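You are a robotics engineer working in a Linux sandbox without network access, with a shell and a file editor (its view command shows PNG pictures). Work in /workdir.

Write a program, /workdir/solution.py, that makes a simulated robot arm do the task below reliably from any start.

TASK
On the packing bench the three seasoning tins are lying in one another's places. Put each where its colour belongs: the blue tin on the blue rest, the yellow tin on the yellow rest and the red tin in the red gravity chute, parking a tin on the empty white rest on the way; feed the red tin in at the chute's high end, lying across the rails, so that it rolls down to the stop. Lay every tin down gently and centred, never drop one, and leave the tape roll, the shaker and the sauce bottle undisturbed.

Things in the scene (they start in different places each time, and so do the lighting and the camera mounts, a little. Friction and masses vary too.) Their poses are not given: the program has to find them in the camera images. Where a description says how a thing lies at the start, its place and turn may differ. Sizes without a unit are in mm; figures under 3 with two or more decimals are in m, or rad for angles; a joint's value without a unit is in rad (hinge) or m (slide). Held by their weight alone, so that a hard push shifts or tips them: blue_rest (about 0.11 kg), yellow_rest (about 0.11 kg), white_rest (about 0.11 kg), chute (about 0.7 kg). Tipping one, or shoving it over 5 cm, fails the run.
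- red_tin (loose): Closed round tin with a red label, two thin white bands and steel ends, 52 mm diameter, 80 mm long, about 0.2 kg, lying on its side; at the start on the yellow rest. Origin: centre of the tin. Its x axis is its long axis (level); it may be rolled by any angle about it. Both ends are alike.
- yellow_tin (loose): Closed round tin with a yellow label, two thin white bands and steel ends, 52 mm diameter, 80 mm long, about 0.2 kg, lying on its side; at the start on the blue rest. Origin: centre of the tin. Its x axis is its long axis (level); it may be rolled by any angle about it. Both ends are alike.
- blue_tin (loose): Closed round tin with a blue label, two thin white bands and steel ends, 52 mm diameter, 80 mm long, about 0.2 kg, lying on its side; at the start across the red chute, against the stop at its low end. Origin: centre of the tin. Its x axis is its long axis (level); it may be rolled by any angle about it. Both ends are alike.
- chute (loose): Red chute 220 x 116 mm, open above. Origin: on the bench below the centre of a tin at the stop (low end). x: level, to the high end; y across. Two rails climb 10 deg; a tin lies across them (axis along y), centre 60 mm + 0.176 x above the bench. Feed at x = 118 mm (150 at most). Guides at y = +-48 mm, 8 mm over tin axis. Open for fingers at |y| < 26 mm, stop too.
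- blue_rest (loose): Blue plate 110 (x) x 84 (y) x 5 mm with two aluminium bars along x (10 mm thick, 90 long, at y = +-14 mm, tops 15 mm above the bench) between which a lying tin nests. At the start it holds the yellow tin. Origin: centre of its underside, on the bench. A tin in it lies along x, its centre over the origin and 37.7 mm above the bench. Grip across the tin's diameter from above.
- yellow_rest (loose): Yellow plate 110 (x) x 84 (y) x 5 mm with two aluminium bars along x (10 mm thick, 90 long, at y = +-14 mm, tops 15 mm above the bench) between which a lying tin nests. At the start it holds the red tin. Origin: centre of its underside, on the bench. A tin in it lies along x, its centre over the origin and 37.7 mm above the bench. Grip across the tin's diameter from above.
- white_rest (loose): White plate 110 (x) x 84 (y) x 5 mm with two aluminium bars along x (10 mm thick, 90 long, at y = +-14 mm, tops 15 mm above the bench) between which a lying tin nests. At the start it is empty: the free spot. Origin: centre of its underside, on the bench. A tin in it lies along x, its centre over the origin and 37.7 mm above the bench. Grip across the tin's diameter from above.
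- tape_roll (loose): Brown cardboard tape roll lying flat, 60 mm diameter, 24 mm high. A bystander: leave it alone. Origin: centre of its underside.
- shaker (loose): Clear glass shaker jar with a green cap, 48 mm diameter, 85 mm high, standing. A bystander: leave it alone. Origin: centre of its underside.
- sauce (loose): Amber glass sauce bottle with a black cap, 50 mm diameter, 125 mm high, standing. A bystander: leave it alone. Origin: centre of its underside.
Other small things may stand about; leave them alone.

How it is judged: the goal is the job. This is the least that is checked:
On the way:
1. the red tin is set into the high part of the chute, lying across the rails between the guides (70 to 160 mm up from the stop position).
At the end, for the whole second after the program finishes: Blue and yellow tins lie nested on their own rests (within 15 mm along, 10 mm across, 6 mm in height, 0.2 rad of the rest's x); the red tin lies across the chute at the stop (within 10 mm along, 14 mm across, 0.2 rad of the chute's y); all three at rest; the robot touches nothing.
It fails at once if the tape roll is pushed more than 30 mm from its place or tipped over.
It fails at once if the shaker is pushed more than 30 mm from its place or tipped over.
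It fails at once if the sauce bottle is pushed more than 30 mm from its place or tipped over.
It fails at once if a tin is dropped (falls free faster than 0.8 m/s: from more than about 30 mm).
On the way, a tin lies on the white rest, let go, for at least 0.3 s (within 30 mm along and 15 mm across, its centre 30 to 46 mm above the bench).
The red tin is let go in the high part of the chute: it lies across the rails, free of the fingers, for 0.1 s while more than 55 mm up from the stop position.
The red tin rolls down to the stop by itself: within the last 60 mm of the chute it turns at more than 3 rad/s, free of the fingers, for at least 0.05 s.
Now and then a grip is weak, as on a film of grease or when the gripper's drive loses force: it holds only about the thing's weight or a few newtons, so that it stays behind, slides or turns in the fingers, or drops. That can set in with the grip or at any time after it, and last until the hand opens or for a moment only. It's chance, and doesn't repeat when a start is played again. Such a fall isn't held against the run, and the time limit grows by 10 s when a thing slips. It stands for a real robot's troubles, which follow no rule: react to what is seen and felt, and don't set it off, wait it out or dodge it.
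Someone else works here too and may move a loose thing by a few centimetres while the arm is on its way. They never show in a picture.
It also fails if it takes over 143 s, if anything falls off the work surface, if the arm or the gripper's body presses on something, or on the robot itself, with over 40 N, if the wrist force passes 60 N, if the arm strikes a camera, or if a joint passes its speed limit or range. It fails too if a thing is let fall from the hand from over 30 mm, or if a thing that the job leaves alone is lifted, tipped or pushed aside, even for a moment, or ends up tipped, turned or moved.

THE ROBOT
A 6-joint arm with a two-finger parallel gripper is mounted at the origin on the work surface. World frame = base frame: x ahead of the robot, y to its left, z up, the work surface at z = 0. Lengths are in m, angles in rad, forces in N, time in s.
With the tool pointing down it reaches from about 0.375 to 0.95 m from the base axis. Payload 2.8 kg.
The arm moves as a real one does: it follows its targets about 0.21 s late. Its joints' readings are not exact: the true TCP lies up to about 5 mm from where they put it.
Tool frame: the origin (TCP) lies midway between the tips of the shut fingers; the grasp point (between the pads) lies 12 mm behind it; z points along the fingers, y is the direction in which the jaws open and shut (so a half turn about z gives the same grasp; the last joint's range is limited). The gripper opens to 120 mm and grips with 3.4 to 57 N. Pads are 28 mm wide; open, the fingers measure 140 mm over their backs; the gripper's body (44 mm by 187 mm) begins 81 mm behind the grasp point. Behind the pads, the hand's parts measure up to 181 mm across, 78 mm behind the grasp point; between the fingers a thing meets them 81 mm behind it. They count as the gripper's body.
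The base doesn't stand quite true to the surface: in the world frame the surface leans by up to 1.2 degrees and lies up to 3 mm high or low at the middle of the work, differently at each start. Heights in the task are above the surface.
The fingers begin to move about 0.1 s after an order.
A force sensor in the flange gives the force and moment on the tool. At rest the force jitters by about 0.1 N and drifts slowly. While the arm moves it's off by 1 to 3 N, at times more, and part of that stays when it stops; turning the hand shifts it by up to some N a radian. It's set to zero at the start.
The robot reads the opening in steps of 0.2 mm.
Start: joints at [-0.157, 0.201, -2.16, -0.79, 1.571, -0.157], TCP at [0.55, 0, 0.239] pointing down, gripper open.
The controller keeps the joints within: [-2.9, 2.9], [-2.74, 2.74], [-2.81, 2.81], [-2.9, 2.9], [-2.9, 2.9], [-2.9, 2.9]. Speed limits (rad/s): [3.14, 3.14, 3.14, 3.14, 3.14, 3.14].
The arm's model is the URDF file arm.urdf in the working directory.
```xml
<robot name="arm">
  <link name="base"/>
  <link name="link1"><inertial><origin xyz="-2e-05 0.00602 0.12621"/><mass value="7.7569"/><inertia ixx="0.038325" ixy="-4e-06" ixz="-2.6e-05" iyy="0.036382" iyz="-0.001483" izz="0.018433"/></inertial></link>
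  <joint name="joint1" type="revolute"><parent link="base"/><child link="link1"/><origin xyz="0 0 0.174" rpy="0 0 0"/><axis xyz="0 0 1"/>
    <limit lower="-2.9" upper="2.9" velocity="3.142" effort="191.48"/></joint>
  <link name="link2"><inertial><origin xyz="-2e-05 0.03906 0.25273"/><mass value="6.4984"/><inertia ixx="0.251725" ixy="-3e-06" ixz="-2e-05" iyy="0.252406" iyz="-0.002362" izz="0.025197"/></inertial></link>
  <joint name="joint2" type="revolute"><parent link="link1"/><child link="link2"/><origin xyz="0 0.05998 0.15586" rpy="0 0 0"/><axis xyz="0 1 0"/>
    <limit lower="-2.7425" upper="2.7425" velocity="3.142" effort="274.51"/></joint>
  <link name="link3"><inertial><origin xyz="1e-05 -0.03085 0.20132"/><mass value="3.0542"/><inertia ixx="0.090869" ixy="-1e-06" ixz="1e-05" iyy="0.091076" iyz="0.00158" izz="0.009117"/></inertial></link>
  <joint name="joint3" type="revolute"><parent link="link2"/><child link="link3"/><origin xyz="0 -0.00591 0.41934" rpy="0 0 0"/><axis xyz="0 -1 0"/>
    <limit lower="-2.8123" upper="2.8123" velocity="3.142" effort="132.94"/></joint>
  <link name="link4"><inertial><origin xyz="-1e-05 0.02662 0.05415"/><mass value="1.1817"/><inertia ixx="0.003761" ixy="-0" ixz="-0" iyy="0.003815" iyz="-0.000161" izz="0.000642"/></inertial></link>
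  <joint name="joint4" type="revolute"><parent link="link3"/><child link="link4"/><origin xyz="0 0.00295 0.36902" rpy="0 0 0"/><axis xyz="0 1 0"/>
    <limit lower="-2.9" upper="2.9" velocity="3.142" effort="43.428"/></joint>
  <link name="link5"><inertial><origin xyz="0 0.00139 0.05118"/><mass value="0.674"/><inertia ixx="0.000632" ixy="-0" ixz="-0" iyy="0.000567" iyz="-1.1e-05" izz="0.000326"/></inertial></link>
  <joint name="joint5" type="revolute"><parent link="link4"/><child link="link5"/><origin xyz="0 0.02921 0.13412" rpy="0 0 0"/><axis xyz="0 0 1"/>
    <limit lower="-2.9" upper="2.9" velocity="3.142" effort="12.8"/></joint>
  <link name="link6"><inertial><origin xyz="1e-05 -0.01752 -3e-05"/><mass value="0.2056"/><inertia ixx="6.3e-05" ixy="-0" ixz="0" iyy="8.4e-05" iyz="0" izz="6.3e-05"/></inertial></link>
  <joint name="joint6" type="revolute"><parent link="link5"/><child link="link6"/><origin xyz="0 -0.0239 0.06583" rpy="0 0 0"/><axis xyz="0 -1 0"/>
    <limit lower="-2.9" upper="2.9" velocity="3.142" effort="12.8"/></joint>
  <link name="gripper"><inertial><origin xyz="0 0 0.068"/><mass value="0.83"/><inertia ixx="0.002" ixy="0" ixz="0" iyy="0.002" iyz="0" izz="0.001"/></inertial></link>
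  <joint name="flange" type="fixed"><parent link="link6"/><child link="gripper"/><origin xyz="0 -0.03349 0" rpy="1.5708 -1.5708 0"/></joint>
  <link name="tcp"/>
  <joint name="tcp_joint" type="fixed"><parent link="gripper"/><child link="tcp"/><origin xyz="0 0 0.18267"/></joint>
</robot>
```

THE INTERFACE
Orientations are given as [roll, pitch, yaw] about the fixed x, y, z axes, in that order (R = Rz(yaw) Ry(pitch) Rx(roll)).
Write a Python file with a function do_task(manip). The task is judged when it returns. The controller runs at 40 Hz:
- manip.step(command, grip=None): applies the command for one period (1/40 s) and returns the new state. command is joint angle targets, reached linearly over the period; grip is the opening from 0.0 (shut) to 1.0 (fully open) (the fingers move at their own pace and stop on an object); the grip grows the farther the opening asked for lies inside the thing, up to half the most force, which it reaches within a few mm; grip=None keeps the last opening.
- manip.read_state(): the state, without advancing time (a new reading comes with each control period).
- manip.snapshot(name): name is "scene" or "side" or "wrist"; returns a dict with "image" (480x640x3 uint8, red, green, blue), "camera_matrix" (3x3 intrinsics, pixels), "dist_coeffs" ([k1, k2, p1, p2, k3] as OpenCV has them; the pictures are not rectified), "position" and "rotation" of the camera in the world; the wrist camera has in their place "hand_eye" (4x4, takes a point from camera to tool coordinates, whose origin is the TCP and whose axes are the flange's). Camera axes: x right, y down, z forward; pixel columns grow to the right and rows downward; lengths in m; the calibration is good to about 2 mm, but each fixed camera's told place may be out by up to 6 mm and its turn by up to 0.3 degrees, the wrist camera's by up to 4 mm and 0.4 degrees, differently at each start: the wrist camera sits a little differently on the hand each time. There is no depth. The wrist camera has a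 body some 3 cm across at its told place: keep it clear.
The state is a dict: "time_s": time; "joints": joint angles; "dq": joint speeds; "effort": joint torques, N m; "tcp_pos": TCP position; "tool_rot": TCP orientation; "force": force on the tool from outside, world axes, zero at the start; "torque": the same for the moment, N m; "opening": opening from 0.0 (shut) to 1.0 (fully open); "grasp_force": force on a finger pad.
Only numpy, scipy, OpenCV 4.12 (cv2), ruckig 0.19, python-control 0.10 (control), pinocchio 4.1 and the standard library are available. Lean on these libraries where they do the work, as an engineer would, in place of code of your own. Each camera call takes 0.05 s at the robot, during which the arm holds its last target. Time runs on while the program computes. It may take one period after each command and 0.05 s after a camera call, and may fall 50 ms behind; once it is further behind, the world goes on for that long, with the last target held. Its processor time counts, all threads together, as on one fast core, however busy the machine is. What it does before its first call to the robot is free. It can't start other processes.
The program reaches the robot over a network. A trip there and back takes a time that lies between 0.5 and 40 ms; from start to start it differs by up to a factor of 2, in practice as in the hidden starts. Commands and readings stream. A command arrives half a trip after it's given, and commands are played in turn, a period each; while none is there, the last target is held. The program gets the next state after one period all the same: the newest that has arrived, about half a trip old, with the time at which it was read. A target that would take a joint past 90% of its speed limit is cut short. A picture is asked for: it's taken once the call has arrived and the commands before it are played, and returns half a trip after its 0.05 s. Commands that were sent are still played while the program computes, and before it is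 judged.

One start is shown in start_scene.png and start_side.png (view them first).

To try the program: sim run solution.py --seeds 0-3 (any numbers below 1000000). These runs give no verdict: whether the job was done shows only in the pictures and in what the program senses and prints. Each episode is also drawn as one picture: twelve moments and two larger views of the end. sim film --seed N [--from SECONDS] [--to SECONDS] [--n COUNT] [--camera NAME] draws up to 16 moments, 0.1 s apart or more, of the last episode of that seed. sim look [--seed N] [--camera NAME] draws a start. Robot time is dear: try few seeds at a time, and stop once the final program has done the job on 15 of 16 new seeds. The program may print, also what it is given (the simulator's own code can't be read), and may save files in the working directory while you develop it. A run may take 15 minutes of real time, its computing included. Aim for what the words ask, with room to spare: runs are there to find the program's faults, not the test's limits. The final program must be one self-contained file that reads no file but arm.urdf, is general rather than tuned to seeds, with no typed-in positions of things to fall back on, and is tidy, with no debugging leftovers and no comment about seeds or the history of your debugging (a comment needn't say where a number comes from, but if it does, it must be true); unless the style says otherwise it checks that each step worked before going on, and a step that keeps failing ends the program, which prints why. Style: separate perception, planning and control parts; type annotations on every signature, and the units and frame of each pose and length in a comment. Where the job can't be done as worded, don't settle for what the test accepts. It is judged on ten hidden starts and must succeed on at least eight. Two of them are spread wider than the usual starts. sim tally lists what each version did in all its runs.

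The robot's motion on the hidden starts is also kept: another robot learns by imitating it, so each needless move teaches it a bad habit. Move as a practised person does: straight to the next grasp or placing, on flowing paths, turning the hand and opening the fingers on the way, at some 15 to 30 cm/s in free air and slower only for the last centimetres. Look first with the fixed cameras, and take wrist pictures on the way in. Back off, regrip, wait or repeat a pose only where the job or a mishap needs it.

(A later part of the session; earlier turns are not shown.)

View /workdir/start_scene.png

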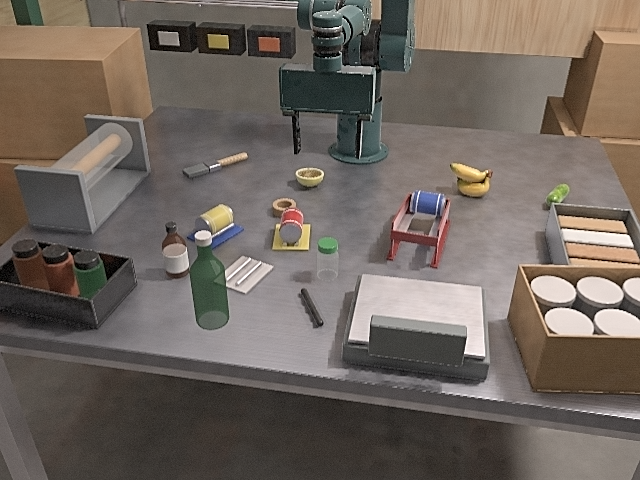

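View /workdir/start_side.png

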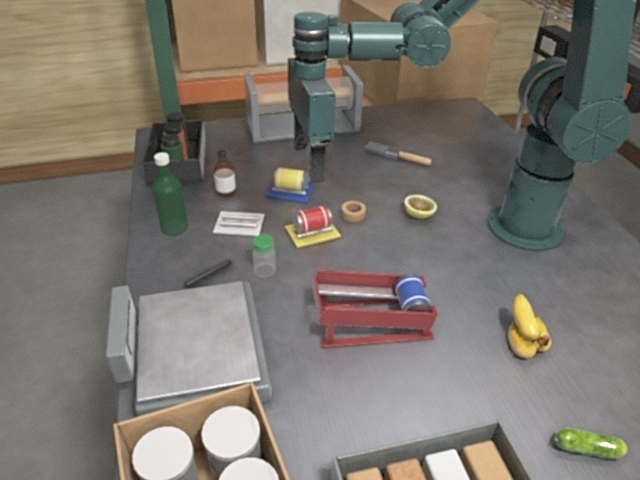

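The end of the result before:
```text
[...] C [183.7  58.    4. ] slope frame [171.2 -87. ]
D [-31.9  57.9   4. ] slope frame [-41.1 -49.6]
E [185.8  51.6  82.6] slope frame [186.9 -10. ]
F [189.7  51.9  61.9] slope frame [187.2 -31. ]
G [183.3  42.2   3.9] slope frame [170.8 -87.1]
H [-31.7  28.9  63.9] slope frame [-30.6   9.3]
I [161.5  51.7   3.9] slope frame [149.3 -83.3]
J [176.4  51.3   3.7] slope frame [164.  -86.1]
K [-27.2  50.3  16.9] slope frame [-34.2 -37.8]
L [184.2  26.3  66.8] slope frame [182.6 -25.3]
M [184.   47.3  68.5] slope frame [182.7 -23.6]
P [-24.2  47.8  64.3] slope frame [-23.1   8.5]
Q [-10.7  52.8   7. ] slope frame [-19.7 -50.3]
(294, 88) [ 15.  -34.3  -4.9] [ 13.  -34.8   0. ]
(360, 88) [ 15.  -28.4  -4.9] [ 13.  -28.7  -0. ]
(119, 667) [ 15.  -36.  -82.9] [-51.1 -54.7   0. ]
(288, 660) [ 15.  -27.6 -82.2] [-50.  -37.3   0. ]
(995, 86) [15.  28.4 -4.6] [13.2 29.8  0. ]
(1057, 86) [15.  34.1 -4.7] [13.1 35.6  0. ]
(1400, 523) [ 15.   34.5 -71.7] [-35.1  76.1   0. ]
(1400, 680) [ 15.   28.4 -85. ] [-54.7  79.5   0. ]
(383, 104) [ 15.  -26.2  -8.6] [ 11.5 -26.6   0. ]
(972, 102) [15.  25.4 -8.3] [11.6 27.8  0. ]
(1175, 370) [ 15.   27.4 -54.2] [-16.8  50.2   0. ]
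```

```bash
cd /workdir; mkdir -p src; cat > src/0_head.py <<'E'
"""Puts three seasoning tins back in their places, parking one on the white rest.

Units are m, rad, s and N, and px in pictures.  A pose is a 4x4 matrix that takes
points from a thing's own frame to the world frame, unless its comment names another.
"""
from __future__ import annotations

import itertools
from collections import deque
from dataclasses import dataclass, field
from functools import lru_cache
from typing import Any, Iterable, Sequence

import cv2
import numpy as np
import pinocchio as pin
import ruckig
from scipy.ndimage import maximum_filter
from scipy.spatial.transform import Rotation

cv2.setNumThreads(1)
Array = np.ndarray


class Failure(Exception):
    """The job cannot go on; the message says why."""


# ======================================================================================
# Geometry and models of the things
# ======================================================================================

def make_pose(xyz: Sequence[float] = (0, 0, 0), yaw: float = 0.0, pitch: float = 0.0,
              roll: float = 0.0) -> Array:
    """Pose from a position (m) and angles (rad) about the parent's fixed axes."""
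    pose = np.eye(4)
    pose[:3, :3] = pin.rpy.rpyToMatrix(float(roll), float(pitch), float(yaw))
    pose[:3, 3] = xyz
    return pose


def apply(pose: Array, points: Array) -> Array:
    """Points (m) taken from a pose's own frame to its parent's."""
    return points @ pose[:3, :3].T + pose[:3, 3]


def relative(frame: Array, pose: Array) -> Array:
    """A world pose expressed in the given frame."""
    return np.linalg.inv(frame) @ pose


def heading(pose: Array) -> float:
    """Direction of the pose's x axis about the parent's z (rad)."""
    return float(np.arctan2(pose[1, 0], pose[0, 0]))


def wrap(angle: float, period: float = np.pi) -> float:
    """The angle (rad) nearest to zero that differs from this one by whole periods."""
    return (angle + period / 2) % period - period / 2


def span(reach: float, step: float) -> Array:
    """Evenly spaced values from -reach to reach, zero among them."""
    count = round(reach / step)
    return np.arange(-count, count + 1) * step


BENCH, RED, YELLOW, BLUE, WHITE, STEEL, BAND, HAND, FINGER = range(9)    # materials
COLOURS = {"red": RED, "yellow": YELLOW, "blue": BLUE, "white": WHITE}
HUES = np.zeros((9, 2))                    # (R - G, G - B) over brightness, by material
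HUES[[RED, YELLOW, BLUE]] = (0.9, 0.0), (0.1, 0.6), (-0.3, -0.55)

TIN_RADIUS, TIN_HALF_LENGTH = 0.026, 0.040    # m
CHUTE_SLOPE = np.radians(10.0)                # rad
FEED_X = 0.118                                # m, chute frame
MAX_GAP = 0.120                               # m between the open pads
GRASP_DEPTH = 0.012                           # m from the TCP back to the grasp point

# Poses of a tin that lies in a holder, in the holder's frame.
REST_SEAT = make_pose((0, 0, 0.0377))
STOP_SEAT = make_pose((0, 0, 0.060), np.pi / 2)
FEED_SEAT = make_pose((FEED_X, 0, 0.060 + FEED_X * np.tan(CHUTE_SLOPE)), np.pi / 2)


@dataclass
class Solid:
    """A box, or a cylinder along its own x axis."""
    pose: Array          # of its centre, body frame
    half: Array          # half sizes, m
    material: int
    is_round: bool = False


def box(x: Sequence[float], y: Sequence[float], z: Sequence[float], material: int,
        frame: Array = np.eye(4)) -> Solid:
    """Box between the given bounds (mm, in `frame`, itself a pose in the body frame)."""
    bounds = np.array([x, y, z]) / 1000
    return Solid(frame @ make_pose(bounds.mean(1)), np.ptp(bounds, axis=1) / 2, material)


def cylinder(x: Sequence[float], y: float, z: float, radius: float, material: int) -> Solid:
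    """Cylinder along x (all in mm, body frame)."""
    solid = box(x, (y - radius, y + radius), (z - radius, z + radius), material)
    solid.is_round = True
    return solid


class Body:
    """A rigid set of solids that can be ray-cast and outlined."""

    def __init__(self, solids: Sequence[Solid], spacing: float = 0.006) -> None:
        self.solids = list(solids)
        self.spacing = spacing                                   # m between edge points
        self._poses = np.array([s.pose for s in solids])         # body frame
        self._halves = np.array([s.half for s in solids])        # m
        self._materials = np.array([s.material for s in solids])
        self._round = np.array([s.is_round for s in solids])
        self._fixed_edges = [edge for s in solids for edge in self._edges_of(s)]

    def _along(self, half: float) -> Array:
        """Places (m) of the points on a straight edge of this half length."""
        count = max(1, round(2 * half / self.spacing))
        return (2 * (np.arange(count) + 0.5) / count - 1) * half

    def _edges_of(self, solid: Solid) -> Iterable[tuple[Array, Array]]:
        """Points (m) and tangents of a box's edges or a cylinder's rims, body frame."""
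        rotation = solid.pose[:3, :3]
        if solid.is_round:
            angle = self._along(np.pi * solid.half[1]) / solid.half[1]
            cos, sin, zero = np.cos(angle), np.sin(angle), 0 * angle
            for end in (-1, 1):
                yield (apply(solid.pose, np.c_[zero + end, cos, sin] * solid.half),
                       np.c_[zero, -sin, cos] @ rotation.T)
            return
        for axis, a, b in itertools.product(range(3), (-1, 1), (-1, 1)):
            if solid.half[axis] > 0.0025:
                along = self._along(solid.half[axis])
                points = np.tile(np.roll([0, a, b], axis) * solid.half, (len(along), 1))
                points[:, axis] = along
                yield apply(solid.pose, points), np.tile(rotation[:, axis], (len(along), 1))

    def outline(self, eye: Array) -> tuple[Array, Array]:
        """Edge points (m) and tangents for a camera at `eye` (m), all in the body frame."""
        edges = list(self._fixed_edges)
        for solid in itertools.compress(self.solids, self._round):
            _, y, z = (eye - solid.pose[:3, 3]) @ solid.pose[:3, :3]
            spread = np.arccos(min(1.0, solid.half[1] / np.hypot(y, z)))
            along = self._along(solid.half[0])
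            for angle in np.arctan2(z, y) + np.array([-spread, spread]):
                points = np.tile([0, np.cos(angle), np.sin(angle)] * solid.half, (len(along), 1))
                points[:, 0] = along
                edges.append((apply(solid.pose, points),
                              np.tile(solid.pose[:3, 0], (len(along), 1))))
        return np.vstack([e[0] for e in edges]), np.vstack([e[1] for e in edges])

    def cast(self, eye: Array, rays: Array) -> tuple[Array, Array]:
        """Distance (m) to the first hit of unit rays from `eye` (body frame), and its material."""
        axes = self._poses[:, :3, :3].transpose(0, 2, 1)
        start = axes @ (eye - self._poses[:, :3, 3])[:, :, None]     # solid, axis, 1
        way = axes @ rays.T + 1e-12                                  # solid, axis, ray
        middle, width = -start / way, np.abs(self._halves[:, :, None] / way)
        near, far = middle - width, middle + width
        if self._round.any():
            s, w = start[self._round, 1:], way[self._round, 1:]
            a, b = (w * w).sum(1), (s * w).sum(1)
            square = b * b - a * ((s * s).sum(1) - self._halves[self._round, 1:2] ** 2)
            root = np.where(square > 0, np.sqrt(np.abs(square)), -1.0)
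            near[self._round, 1], far[self._round, 1] = (-b - root) / a, (root - b) / a
        near, far = near.max(1), far.min(1)
        distance = np.where((near < far) & (near > 0), near, np.inf)
        return distance.min(0), self._materials[distance.argmin(0)]

    def carrying(self, other: Body, seat: Array) -> Body:
        """This body together with another, whose pose in this one's frame is `seat`."""
        moved = [Solid(seat @ s.pose, s.half, s.material, s.is_round) for s in other.solids]
        return Body(self.solids + moved, 1.3 * self.spacing)


def tin_body(colour: int) -> Body:
    solids = [cylinder((-23.5, 23.5), 0, 0, 26, colour)]
    for side in (-1, 1):
        for low, high, material in ((23.5, 26.5, BAND), (26.5, 34, colour), (34, 40, STEEL)):
            solids.append(cylinder((side * low, side * high), 0, 0, 26, material))
    return Body(solids, 0.005)


def rest_body(colour: int) -> Body:
    underside = 4.8 if colour == WHITE else 0.0    # only a white plate's top face stands out
    return Body([box((-55, 55), (-42, 42), (underside, 5), colour)]
                + [cylinder((-45, 45), y, 10, 5, STEEL) for y in (-14, 14)], 0.004)


def chute_body() -> Body:
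    ramp = make_pose((0, 0, 0.060), pitch=-CHUTE_SLOPE)    # x up the rails, chute frame
    solids = [box((181, 185), (-52, 52), (-32, -10), RED, ramp)]                  # end bar
    for s in (-1, 1):
        solids += [box((-34, 181), (48 * s, 52 * s), (-32, 8), RED, ramp),        # guide
                   box((-34, -26), (28 * s, 48 * s), (-32, 8), RED, ramp),        # stop
                   box((-26, 181), (26 * s, 48 * s), (-30, -26), STEEL, ramp),    # rail
                   box((-34, 181), (42 * s, 58 * s), (0, 4), RED),                # foot
                   box((159, 174), (48 * s, 52 * s), (4, 60), RED),               # legs
                   box((-28, -13), (48 * s, 52 * s), (4, 26), RED)]
    return Body(solids, 0.008)


@lru_cache(maxsize=None)
def hand_body(gap_mm: int) -> Body:
    """What the hand hides at this opening, with a margin; tool frame."""
    h = gap_mm / 2
    solids = [box((-24, 24), (-95, 95), (-175, -90), HAND)]
    for s in (-1, 1):
        solids += [box((-16, 16), (s * (h - 1), s * (h + 12)), (-80, 2), HAND),
                   box((-20, 20), (s * (h - 2), s * (h + 50)), (-92, -76), HAND)]
    return Body(solids, 1.0)


TINS = {name: tin_body(COLOURS[name]) for name in ("red", "yellow", "blue")}
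HOLDERS = {name: rest_body(COLOURS[name]) for name in ("white", "yellow", "blue")}
HOLDERS["chute"] = chute_body()
START = {"yellow": "red", "blue": "yellow", "chute": "blue"}      # holder: the tin in it
HOME = {"red": "chute", "yellow": "yellow", "blue": "blue"}       # tin: its holder
Placed = tuple[Body, Array]                                       # a body and its pose


def resting_seat(holder: str) -> Array:
    """Pose of a tin at rest in this holder, holder frame."""
    return STOP_SEAT if holder == "chute" else REST_SEAT


E
cat > src/1_vision.py <<'E'
# ======================================================================================
# Perception: pictures and model fitting
# ======================================================================================

COLOUR_STEP, GREY_STEP = 0.22, 0.16    # change of features across a clear edge


@lru_cache(maxsize=None)
def rectifier(matrix: tuple[float, ...], distortion: tuple[float, ...],
              size: tuple[int, int]) -> tuple[Array, Array]:
    k = np.reshape(matrix, (3, 3))
    return cv2.initUndistortRectifyMap(k, np.array(distortion), None, k, size, cv2.CV_16SC2)


class View:
    """A rectified picture, as two hue channels and log brightness, with its camera."""

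    def __init__(self, shot: dict[str, Any], pose: Array, hand: Placed) -> None:
        self.pose = pose                                  # of the camera
        self.hand = hand                                  # as it stood for the picture
        self.matrix = np.asarray(shot["camera_matrix"], float)
        self.size = shot["image"].shape[1::-1]            # px
        maps = rectifier(tuple(self.matrix.ravel()), tuple(shot["dist_coeffs"]), self.size)
        image = cv2.remap(shot["image"], *maps, cv2.INTER_LINEAR, borderMode=cv2.BORDER_REPLICATE)
        red, green, blue = cv2.split(cv2.GaussianBlur(image.astype(np.float32), (3, 3), 0.6))
        light = (red + green + blue) / 3 + 30
        hues = [(red - green) / light, (green - blue) / light]
        self.features = cv2.merge([h - np.median(h[::12, ::12]) for h in hues] + [cv2.log(light)])

    @property
    def eye(self) -> Array:
        """Position of the camera (m, world)."""
        return self.pose[:3, 3]

    def project(self, points: Array) -> Array:
        """Pixels of world points (m)."""
        scaled = (points - self.eye) @ (self.matrix @ self.pose[:3, :3].T).T
        return scaled[..., :2] / np.maximum(scaled[..., 2:], 1e-3)

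    def normals(self, points: Array, tangents: Array) -> Array:
        """Unit normals, in the picture, of edges through world points (m)."""
        along = self.project(points + 1e-4 * tangents) - self.project(points)
        return along[..., ::-1] * (-1, 1) / (np.linalg.norm(along, axis=-1, keepdims=True) + 1e-12)

    def rays(self, pixels: Array) -> Array:
        """Unit rays (world) through pixels."""
        back = self.pose[:3, :3] @ np.linalg.inv(self.matrix)
        rays = np.c_[pixels, np.ones(len(pixels))] @ back.T
        return rays / np.linalg.norm(rays, axis=1, keepdims=True)

    def contains(self, pixels: Array) -> Array:
        return ((pixels > 4) & (pixels < np.subtract(self.size, 5))).all(-1)

    def sample(self, pixels: Array) -> Array:
        """Features at a 2-D array of pixels."""
        return cv2.remap(self.features, pixels.astype(np.float32, copy=False), None,
                         cv2.INTER_LINEAR, borderMode=cv2.BORDER_REPLICATE)

    def pixel_size(self, point: Array) -> float:
        """Width (m) of a pixel at a world point (m)."""
        return float(np.linalg.norm(point - self.eye) / self.matrix[0, 0])

    def cast(self, pixels: Array, things: Sequence[Placed]) -> tuple[Array, Array]:
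        """Distance (m) and material of what these things and the hand show at the pixels."""
        rays = self.rays(pixels)
        depth, material = np.full(len(rays), np.inf), np.full(len(rays), BENCH)
        for body, pose in [*things, self.hand]:
            distance, hit = body.cast((self.eye - pose[:3, 3]) @ pose[:3, :3], rays @ pose[:3, :3])
            material = np.where(distance < depth, hit, material)
            depth = np.minimum(depth, distance)
        return depth, material


@dataclass
class Edges:
    """Points of a body at which one picture should show a change of material."""
    points: Array        # m, body frame
    tangents: Array      # body frame
    hues: Array          # unit change of hue along the normal; zero between two greys

    def thinned(self, count: int) -> Edges:
        keep = np.linspace(0, len(self.points) - 1, min(count, len(self.points))).astype(int)
        return Edges(self.points[keep], self.tangents[keep], self.hues[keep])

    def shares(self) -> Array:
        """Weights that sum to one, with the few edges that run one way given more say."""
        lengthwise = np.abs(self.tangents[:, 0]) > 0.9
        counts = np.where(lengthwise, lengthwise.sum(), (~lengthwise).sum())
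        return counts ** -0.7 / (counts ** -0.7).sum()

    def strength(self, change: Array) -> Array:
        """How well feature changes (any, point, channel) suit the edges; 1 is a clear edge."""
        hues = (self.hues / COLOUR_STEP).astype(np.float32)
        strength = change[..., 0] * hues[:, 0] + change[..., 1] * hues[:, 1]
        grey = ~self.hues.any(1)
        if grey.any():
            strength[:, grey] = np.abs(change[:, grey, 2]) / GREY_STEP
        return strength


@dataclass
class Fit:
    pose: Array
    support: float = 0.0     # share of the expected edge points that the picture shows
    count: int = 0           # expected edge points


def visible_edges(view: View, body: Body, pose: Array, others: Sequence[Placed]) -> Edges:
    """The body's unhidden edges that part two materials which can be told apart."""
    points, tangents = body.outline((view.eye - pose[:3, 3]) @ pose[:3, :3])
    world = apply(pose, points)
    pixels = view.project(world)
    things = [(body, pose), *others]
    depth, _ = view.cast(pixels, things)
    keep = view.contains(pixels) & (depth > np.linalg.norm(world - view.eye, axis=1) - 0.002)
    points, tangents, world, pixels = points[keep], tangents[keep], world[keep], pixels[keep]
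    across = 1.5 * view.normals(world, tangents @ pose[:3, :3].T)
    ahead, behind = view.cast(np.vstack([pixels + across, pixels - across]), things)[1].reshape(2, -1)
    hues = HUES[ahead] - HUES[behind]
    size = np.linalg.norm(hues, axis=1, keepdims=True)
    grey = np.isin(ahead, (WHITE, FINGER)) != np.isin(behind, (WHITE, FINGER))
    keep = ((size[:, 0] > 0) | grey) & (ahead != HAND) & (behind != HAND)
    return Edges(points[keep], tangents[keep], (hues / np.maximum(size, 1e-9))[keep])


MIN_EDGE_POINTS = 14


def search(view: View, edges: Edges, poses: Sequence[Array], shifts: Array,
           step: float) -> tuple[float, Array]:
    """Best score and pose among `poses` moved by `shifts` (m, world), `step` (m) apart."""
    if len(edges.points) < MIN_EDGE_POINTS:
        return 0.0, poses[0]
    edges = edges.thinned(70)
    shares = edges.shares()
    reach = max(1.3, 0.6 * step / view.pixel_size(poses[0][:3, 3]))    # px
    camera = (view.matrix @ view.pose[:3, :3].T).T
    moves = (shifts @ camera).astype(np.float32)
    nearness = -0.5 * np.linalg.norm(shifts, axis=1)
    best = (-np.inf, poses[0])
    for pose in poses:
        world = apply(pose, edges.points)
        base = ((world - view.eye) @ camera).astype(np.float32)
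        u, v, w = (moves[:, None, i] + base[:, i] for i in range(3))
        pixels = cv2.merge([u / w, v / w])
        across = (reach * view.normals(world, edges.tangents @ pose[:3, :3].T)).astype(np.float32)
        strength = edges.strength(view.sample(pixels + across) - view.sample(pixels - across))
        scores = np.clip(strength, -0.5, 1.0) @ shares + nearness
        index = int(scores.argmax())
        if scores[index] > best[0]:
            best = (float(scores[index]), make_pose(shifts[index]) @ pose)
    return best


def edge_offsets(view: View, edges: Edges, pixels: Array, normals: Array,
                 reach: float) -> tuple[Array, Array]:
    """Offset (px) along each normal to the edge seen within `reach` (px), and its strength."""
    steps = span(reach + 1.5, 0.5)
    line = pixels + steps[:, None, None] * normals
    along = normals[:, ::-1] * (1.5, -1.5)
    profile = (view.sample(line - along) + view.sample(line) + view.sample(line + along)) / 3
    strength, steps = edges.strength(profile[4:] - profile[:-4]), steps[2:-2]
    peaks = (strength[1:-1] >= strength[:-2]) & (strength[1:-1] > strength[2:])
    merit = peaks * np.minimum(strength[1:-1], 2.0) * np.exp(-(steps[1:-1, None] / reach) ** 2)
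    top, each = merit.argmax(0) + 1, np.arange(len(pixels))
    before, peak, after = (strength[top + i, each] for i in (-1, 0, 1))
    fraction = np.clip(0.5 * (after - before) / np.maximum(2 * peak - before - after, 1e-6), -1, 1)
    return steps[top] + 0.5 * fraction, np.where(merit.max(0) > 0, peak, 0.0)


def refine(view: View, body: Body, pose: Array, others: Sequence[Placed],
           freedom: Sequence[float], slack: float = 0.004) -> Fit:
    """Robust Gauss-Newton fit of the body's edges, which lie within `slack` (m) already.

    `freedom` is how far the pose may be out: x, y, z (m) and turns about them (rad), body frame.
    """
    scale, moved = np.asarray(freedom, float), np.zeros(6)
    wide = max(3.0, slack / view.pixel_size(pose[:3, 3]))    # px
    for index, reach in enumerate((wide, (wide + 2.5) / 2, 2.5, 2.5)):
        if index % 2 == 0:
            edges = visible_edges(view, body, pose, others)
            if len(edges.points) < MIN_EDGE_POINTS:
                return Fit(pose)
        world, rotation = apply(pose, edges.points), pose[:3, :3]
        pixels = view.project(world)
        normals = view.normals(world, edges.tangents @ rotation.T)
        offsets, strength = edge_offsets(view, edges, pixels, normals, reach)
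        slope = np.stack([((view.project(world + 1e-5 * axis) - pixels) * normals).sum(1) / 1e-5
                          for axis in rotation.T], 1)
        jacobian = np.c_[slope, np.cross(edges.points, slope)] * scale
        step, trust = np.zeros(6), np.clip(2 * strength - 0.3, 0, 1)
        for width in (reach, reach / 2, max(reach / 4, 0.7)):
            weighted = jacobian.T * trust / (1 + ((offsets - jacobian @ step) / width) ** 2) ** 2 / 4
            step = np.linalg.solve(weighted @ jacobian + np.eye(6), weighted @ offsets - moved)
        moved += step
        pose = pose @ pin.exp6(step * scale).homogeneous
    agrees = (np.abs(offsets - jacobian @ step) < 1.5) & (strength > 0.3)
    return Fit(pose, float(agrees @ edges.shares()), len(agrees))


def grid(xs: Array, ys: Array, zs: Array = np.zeros(1)) -> Array:
    return np.stack(np.meshgrid(xs, ys, zs, indexing="ij"), -1).reshape(-1, 3)


# Freedoms for refine(): x, y, z (m), then turns about x, y, z (rad), body frame.
ON_PLANE = (0.02, 0.02, 0.0, 0.0, 0.0, 0.3)
HOLDER_FREEDOM = (0.02, 0.02, 0.006, 0.006, 0.006, 0.3)
SEATED_FREEDOM = (0.02, 0.02, 0.006, 0.0, 0.01, 0.3)
LOOSE_FREEDOM = (0.02, 0.02, 0.02, 0.0, 0.2, 0.3)
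HELD_FREEDOM = (0.02, 0.001, 0.01, 0.0, 0.3, 0.01)


def track(view: View, body: Body, pose: Array, others: Sequence[Placed],
          freedom: Sequence[float], reach: float = 0.055, turn: float = 0.4) -> Fit:
    """Finds a body again that may have slid by `reach` (m) and turned by `turn` (rad)."""
    step = 0.005    # m
    shifts = grid(span(reach, step), span(reach, step))
    shifts = shifts[np.linalg.norm(shifts, axis=1) <= reach + 1e-6]
    turned = [make_pose(pose[:3, 3], yaw) @ make_pose(-pose[:3, 3]) @ pose for yaw in span(turn, 0.1)]
    _, found = search(view, visible_edges(view, body, pose, others), turned, shifts, step)
    return refine(view, body, found, others, freedom)


def sweep(view: View, body: Body, centre: Array, yaws: Array, others: Sequence[Placed],
          reach: float) -> Fit:
    """Finds a level body within `reach` (m) of `centre` (m, world), near one of `yaws` (rad)."""
    step = 0.005    # m
    shifts = grid(span(reach, step), span(reach, step))
    found = [search(view, visible_edges(view, body, make_pose(centre, yaw), others),
                    [make_pose(centre, yaw + turn) for turn in (-0.13, 0.0, 0.13)], shifts, step)
             for yaw in yaws]
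    return refine(view, body, max(found, key=lambda f: f[0])[1], others, ON_PLANE)


E
cat > src/2_survey.py <<'E'
# ======================================================================================
# Perception: finding things anywhere on the bench with the fixed cameras
# ======================================================================================

CELL = 0.004                                                   # m
CELL_X, CELL_Y = np.meshgrid(np.arange(0.26, 1.0, CELL), np.arange(-0.62, 0.62, CELL),
                             indexing="ij")                    # m, world
IN_REACH = np.abs(np.hypot(CELL_X, CELL_Y) - 0.65) < 0.32
HALF_TURN = np.arange(8) * np.pi / 8                           # rad
GOOD_SUPPORT = 0.55


def top_view(view: View, height: float) -> Array:
    """The picture's features on the bench cells at this height (m, world)."""
    return view.sample(view.project(np.dstack([CELL_X, CELL_Y, np.full_like(CELL_X, height)])))


def colour_share(features: Array, colour: int) -> Array:
    """How surely each feature vector shows this colour, from 0 to 1."""
    a, b = HUES[colour] / np.linalg.norm(HUES[colour])
    along = features[..., 0] * a + features[..., 1] * b
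    aside = np.abs(features[..., 0] * b - features[..., 1] * a)
    return np.clip((along - 1.5 * aside - 0.06) / 0.12, 0, 1)


def colour_map(views: Sequence[View], colour: int, height: float, size: float) -> Array:
    """Share of this colour at a height (m) in a square of `size` (m) around each cell."""
    shares = [colour_share(top_view(view, height), colour) for view in views]
    both = 0.3 * np.mean(shares, 0) + 0.7 * np.min(shares, 0)
    return cv2.blur(both, (round(size / CELL) | 1,) * 2)


def peaks(score: Array, count: int) -> list[tuple[int, int]]:
    """Cells of the highest separate maxima within the arm's reach."""
    score = cv2.GaussianBlur(score, (3, 3), 0) * IN_REACH
    cells = np.argwhere((score == maximum_filter(score, 15)) & (score > 0.05 * score.max()))
    return sorted(map(tuple, cells), key=lambda cell: -score[cell])[:count]


def cell_point(cell: tuple[int, int], height: float = 0.0) -> Array:
    return np.array([CELL_X[cell], CELL_Y[cell], height])


def fuse(views: Sequence[View], fits: Sequence[Fit]) -> Fit:
    """One pose from the fits in several pictures, by triangulating those that agree."""
    best = max(fits, key=lambda fit: fit.support)
    matrix = np.diag([1e-6, 1e-6, 1.0])
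    vector, turns, weights = matrix @ best.pose[:3, 3], [], []
    for view, fit in zip(views, fits):
        turn = wrap(heading(fit.pose) - heading(best.pose))
        apart = np.linalg.norm(fit.pose[:3, 3] - best.pose[:3, 3])
        if fit is best or (fit.support > 0.4 and abs(turn) < 0.25 and apart < 0.05):
            ray = (fit.pose[:3, 3] - view.eye) / np.linalg.norm(fit.pose[:3, 3] - view.eye)
            across = (np.eye(3) - np.outer(ray, ray)) * (fit.support + 1e-3) ** 2
            matrix, vector = matrix + across, vector + across @ view.eye
            turns.append(turn)
            weights.append(fit.support + 1e-3)
    pose = make_pose(np.linalg.solve(matrix, vector),
                     heading(best.pose) + np.average(turns, weights=weights))
    return Fit(pose, 0.5 * best.support + 0.5 * sum(weights) / len(views), best.count)


def best_of(views: Sequence[View], body: Body, leads: Iterable[tuple[Array, Array]],
            others: Sequence[Placed], reach: float = 0.03) -> Fit:
    """Tries leads, each a point (m, world) and yaws (rad), until one is convincing."""
    best = Fit(np.eye(4))
    for centre, yaws in leads:
        fit = fuse(views, [sweep(view, body, centre, yaws, others, reach) for view in views])
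        best = max(best, fit, key=lambda f: f.support)
        if best.support > 0.78:
            break
    return best


def rest_leads(views: Sequence[View], rest: str) -> list[tuple[Array, Array]]:
    """Places where this rest's colour lies under the colour of the tin it starts with."""
    score = (colour_map(views, COLOURS[rest], 0.005, 0.11)
             * colour_map(views, COLOURS[START[rest]], 0.04, 0.05))
    return [(cell_point(cell), HALF_TURN) for cell in peaks(score, 3)]


def chute_leads(views: Sequence[View]) -> list[tuple[Array, Array]]:
    """Places where blue lies beside much red, headed the way the red extends."""
    red = colour_map(views, RED, 0.06, 0.02)
    score = colour_map(views, BLUE, 0.06, 0.05) * cv2.blur(red, (41, 41))
    leads = []
    for cell in peaks(score, 3):
        dx, dy = CELL_X - CELL_X[cell], CELL_Y - CELL_Y[cell]
        near = red * (np.hypot(dx, dy) < 0.19)
        yaw = np.arctan2((near * dy).sum(), (near * dx).sum())
        leads.append((cell_point(cell), yaw + span(0.39, 0.39)))
    return leads


def white_leads(views: Sequence[View], taken: Sequence[Array]) -> list[tuple[Array, Array]]:
    """Places, away from the `taken` points (m, world), with a grey plate's straight edges."""
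    yaws = np.arange(16) * np.pi / 16
    total = np.zeros((len(yaws), *CELL_X.shape), np.float32)
    for view in views:
        top = top_view(view, 0.005)
        dx, dy = (cv2.Sobel(top[..., 2], -1, *order) / 4 for order in ((0, 1), (1, 0)))
        coloured = cv2.blur(np.minimum(np.hypot(top[..., 0], top[..., 1]), 0.3), (15, 15))
        for layer, yaw in zip(total, yaws):
            along = np.abs(dx * np.float32(np.cos(yaw)) + dy * np.float32(np.sin(yaw)))
            across = np.abs(dy * np.float32(np.cos(yaw)) - dx * np.float32(np.sin(yaw)))
            sides, ends = (np.clip(d / GREY_STEP, 0, 1) for d in (across - along, along - across))
            lines = [(sides, (-0.05, y), (0.05, y)) for y in (-0.042, 0.042)]
            lines += [(ends, (x, -0.038), (x, 0.038)) for x in (-0.055, 0.055)]
            score = sum(line_mean(image, yaw, a, b) for image, a, b in lines)
            score += 2 * cv2.blur(sides - ends, (13, 13)) - 6 * coloured      # the two bars
            layer += cv2.dilate(score, np.ones((5, 5), np.uint8)) + 0.3 * score
    score = total.max(0)
    for point in taken:
        score[np.hypot(CELL_X - point[0], CELL_Y - point[1]) < 0.08] = 0
    return [(cell_point(cell), yaws[total[:, cell[0], cell[1]].argmax()][None])
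            for cell in peaks(score, 6)]


def line_mean(image: Array, yaw: float, a: Sequence[float], b: Sequence[float]) -> Array:
    """Mean of a cell map along the line a-b (m, in a frame at each cell turned by `yaw`)."""
    offsets = np.rint(np.linspace(a, b, 7) @ make_pose(yaw=yaw)[:2, :2].T / CELL).astype(int) + 20
    padded, (rows, columns) = np.pad(image, 20), image.shape
    return sum(padded[i:i + rows, j:j + columns] for i, j in offsets) / len(offsets)


def survey(views: Sequence[View]) -> dict[str, Fit]:
    """The four holders, as they stand at the start."""
    found, placed = {}, []
    for name in ("chute", "yellow", "blue"):
        body = HOLDERS[name].carrying(TINS[START[name]], resting_seat(name))
        leads = chute_leads(views) if name == "chute" else rest_leads(views, name)
        found[name] = best_of(views, body, leads, placed)
        placed.append((body, found[name].pose))
    taken = [fit.pose[:3, 3] for fit in found.values()]
    taken += [apply(found["chute"].pose, np.array([x, 0, 0])) for x in (0.075, 0.15)]
    found["white"] = best_of(views, HOLDERS["white"], white_leads(views, taken), placed)
    return found


E
cat > dev.py <<'E'
import pickle,cv2,numpy as np,time,glob,sys
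src=''.join(open(f).read() for f in sorted(glob.glob('/workdir/src/*.py')))
open('/workdir/solution.py','w').write(src.rstrip()+'\n')
from solution import *
import solution as S
np.set_printoptions(precision=4,suppress=True,linewidth=200)
def toolpose(s): return make_pose(s['tcp_pos'],*s['tool_rot'][::-1])
def mkview(shot,s):
    T=toolpose(s);hand=(hand_body(round(s['opening']*120)),T)
    v=View(shot,T@shot['hand_eye'] if 'hand_eye' in shot else make_pose(shot['position'],*shot['rotation'][::-1]),hand)
    v.img=cv2.undistort(shot['image'],shot['camera_matrix'],shot['dist_coeffs'])[:,:,::-1].copy()
    return v
def draw(v,things,f=2,others=()):
    im=cv2.resize(v.img,None,fx=f,fy=f,interpolation=cv2.INTER_CUBIC)
    for i,(b,p) in enumerate(things):
        e=visible_edges(v,b,p,[t for j,t in enumerate(things) if j!=i]+list(others))
        for u in v.project(apply(p,e.points)): cv2.circle(im,tuple(int(round(x)) for x in (u+.5)*f-.5),1,(0,255,0),-1)
    return im
def mosaic(L,n):
    L=list(L)
    while len(L)%n: L.append(L[0]*0)
    return np.vstack([np.hstack(L[i:i+n]) for i in range(0,len(L),n)])
def fmt(f): return f'{f.pose[:3,3]*1e3} {heading(f.pose):.3f} s={f.support:.2f} n={f.count}'
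E
cat > t1.py <<'E'
from dev import *
np.set_printoptions(precision=1)
L=[]
for i in range(10):
    d=pickle.load(open(f'data/s{i}.pkl','rb'));V=[mkview(d[n],d['state']) for n in('scene','side')];W=mkview(d['wrist'],d['state'])
    t=time.process_time();F=survey(V);print(i,time.process_time()-t)
    th={n:(HOLDERS[n].carrying(TINS[START[n]],resting_seat(n)) if n in START else HOLDERS[n],f.pose) for n,f in F.items()}
    for n,f in F.items():
        t=time.process_time();w=track(W,*th[n],[x for k,x in th.items() if k!=n],HOLDER_FREEDOM);t=time.process_time()-t
        print('  ',n,fmt(f),'| wrist',fmt(w) if w.count else '',round(t,3))
    L.append(draw(V[1],list(th.values()),1)[90:450,90:560])
cv2.imwrite('pics/a.png',mosaic(L,4))
E
python3 t1.py
```

```text
0 0.18494912399999996
   chute [424.2 255.    2.7] -0.283 s=0.77 n=330 | wrist [425.4 254.1   6.1] -0.294 s=0.77 n=178 0.013
   yellow [428.1  13.    1.8] 2.541 s=0.77 n=207 | wrist [430.8  12.5   2.1] 2.540 s=0.68 n=325 0.012
   blue [629.5 -49.5   2. ] 0.264 s=0.80 n=216 | wrist [626.1 -53.6  -2.6] 0.277 s=0.80 n=337 0.012
   white [ 575.8 -385.4   -0.2] 2.502 s=0.95 n=280 | wrist  0.002
1 0.21408658699999994
   chute [391.2 241.   -0.3] 0.283 s=0.77 n=307 | wrist [385.3 249.5  -0.5] 0.249 s=0.87 n=105 0.012
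   yellow [ 530.3 -224.6   -0.7] 0.061 s=0.74 n=200 | wrist [ 523.2 -220.8   -1.7] 0.055 s=0.88 n=197 0.012
   blue [427.3  55.8  -0.5] -0.089 s=0.80 n=278 | wrist [422.3  62.3  -2.7] -0.114 s=0.84 n=299 0.013
   white [ 682.9 -118.4   -2.2] 0.242 s=0.97 n=288 | wrist [ 676.9 -114.    -5.6] 0.239 s=0.97 n=175 0.01
2 0.19292624199999997
   chute [460.8 324.7   1.2] -0.242 s=0.79 n=332 | wrist [453.7 320.6  -1.3] -0.256 s=0.88 n=73 0.012
   yellow [ 569.2 -289.9   -1.2] 2.691 s=0.79 n=193 | wrist  0.005
   blue [ 516.3 -137.5   -0.4] 2.604 s=0.65 n=195 | wrist [ 503.4 -148.9   -5.8] 2.604 s=0.79 n=266 0.012
   white [500.3  18.4  -0.1] 0.251 s=0.98 n=284 | wrist [490.5   4.4  -3.3] 0.244 s=0.64 n=300 0.011
3 0.26286056400000013
   chute [364.7 323.4  -1.8] 0.043 s=0.74 n=253 | wrist [362.4 322.5  -2.8] 0.055 s=0.99 n=50 0.01
   yellow [ 643.7 -280.3   -0.8] 0.026 s=0.67 n=215 | wrist [ 643.3 -281.3   -0.7] -0.358 s=0.07 n=14 0.005
   blue [ 545.8 -396.1   -1.1] 2.701 s=0.65 n=180 | wrist  0.003
   white [502.9 109.2  -2.4] 1.005 s=0.98 n=288 | wrist [499.  109.   -4.1] 1.000 s=0.98 n=283 0.011
4 0.19102308999999984
   chute [452.5 265.3   1.8] -0.238 s=0.75 n=323 | wrist [454.9 267.8  -3.4] -0.252 s=0.67 n=163 0.013
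   yellow [ 518.6 -370.7    2.7] -0.014 s=0.70 n=224 | wrist  0.003
   blue [502.6  98.    1.6] 2.719 s=0.63 n=160 | wrist [508.4  99.5  -2.2] 2.751 s=0.70 n=274 0.012
   white [582.  -64.    2.9] -0.025 s=0.87 n=306 | wrist [583.5 -64.9  -4.3] -0.041 s=0.96 n=301 0.011
5 0.19339075300000008
   chute [440.8 235.1   0.1] -0.127 s=0.75 n=327 | wrist [447.4 238.4  -1.6] -0.142 s=0.60 n=194 0.013
   yellow [488.2 -76.1  -1.5] 2.824 s=0.71 n=225 | wrist [489.9 -71.9  -7. ] 2.816 s=0.69 n=318 0.012
   blue [ 643.3 -226.1   -1.8] 2.614 s=0.67 n=214 | wrist [ 643.1 -225.2   -6.3] 2.598 s=0.69 n=134 0.011
   white [ 487.8 -259.8   -3.7] 0.494 s=0.97 n=223 | wrist [ 487.1 -257.9   -7.1] 0.488 s=0.85 n=127 0.01
6 0.19450525500000015
   chute [458.  339.7  -0.5] -0.077 s=0.75 n=317 | wrist [454.5 341.2  -0.5] -0.093 s=0.88 n=26 0.009
   yellow [ 366.2 -314.7   -1.6] 0.449 s=0.76 n=298 | wrist  0.003
   blue [ 675.8 -195.9   -1. ] -0.187 s=0.80 n=221 | wrist [ 670.7 -198.8   -7.1] -0.190 s=0.81 n=143 0.011
   white [559.7 -17.3  -0.7] 0.323 s=0.89 n=288 | wrist [556.6 -18.3   0.3] 0.318 s=0.78 n=307 0.011
7 0.19661146699999987
   chute [460.8 213.6   3.4] -0.180 s=0.77 n=327 | wrist [460.1 211.6   0.2] -0.191 s=0.60 n=261 0.014
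   yellow [ 532.1 -102.9    1.2] 2.846 s=0.76 n=225 | wrist [ 531.2 -105.9   -1.1] 2.875 s=0.67 n=313 0.013
   blue [ 413.  -388.    -0.7] 0.329 s=0.78 n=271 | wrist  0.003
   white [521.2  44.8   2.6] 0.001 s=0.95 n=284 | wrist [518.9  38.7  -0.3] -0.004 s=0.98 n=301 0.011
8 0.21687495100000032
   chute [469.3 209.5  -1.2] 0.170 s=0.67 n=247 | wrist [464.7 212.4  -4. ] 0.156 s=0.78 n=228 0.013
   yellow [ 364.5 -323.6   -0.4] -0.289 s=0.64 n=223 | wrist  0.003
   blue [ 553.  -189.4   -0.9] -0.142 s=0.58 n=220 | wrist [ 546.  -184.7   -2.6] -0.159 s=0.80 n=288 0.012
   white [548.8 -18.7  -2.2] 2.753 s=0.86 n=275 | wrist [544.7 -17.   -3.2] 2.734 s=0.88 n=306 0.011
9 0.24985706799999985
   chute [407.4 316.6  -0.1] 0.179 s=0.71 n=309 | wrist [405.3 309.8   0.1] 0.152 s=0.77 n=52 0.01
   yellow [ 511.  -126.    -0.3] 2.625 s=0.75 n=186 | wrist [ 505.3 -135.6   -3.4] 2.619 s=0.73 n=294 0.013
   blue [587.7  59.7  -1. ] 0.499 s=0.77 n=216 | wrist [585.6  52.9  -3.9] 0.499 s=0.83 n=351 0.013
   white [ 495.  -276.3   -1. ] 0.530 s=0.97 n=215 | wrist [ 487.8 -287.2   -0.4] 0.506 s=1.00 n=71 0.01
```

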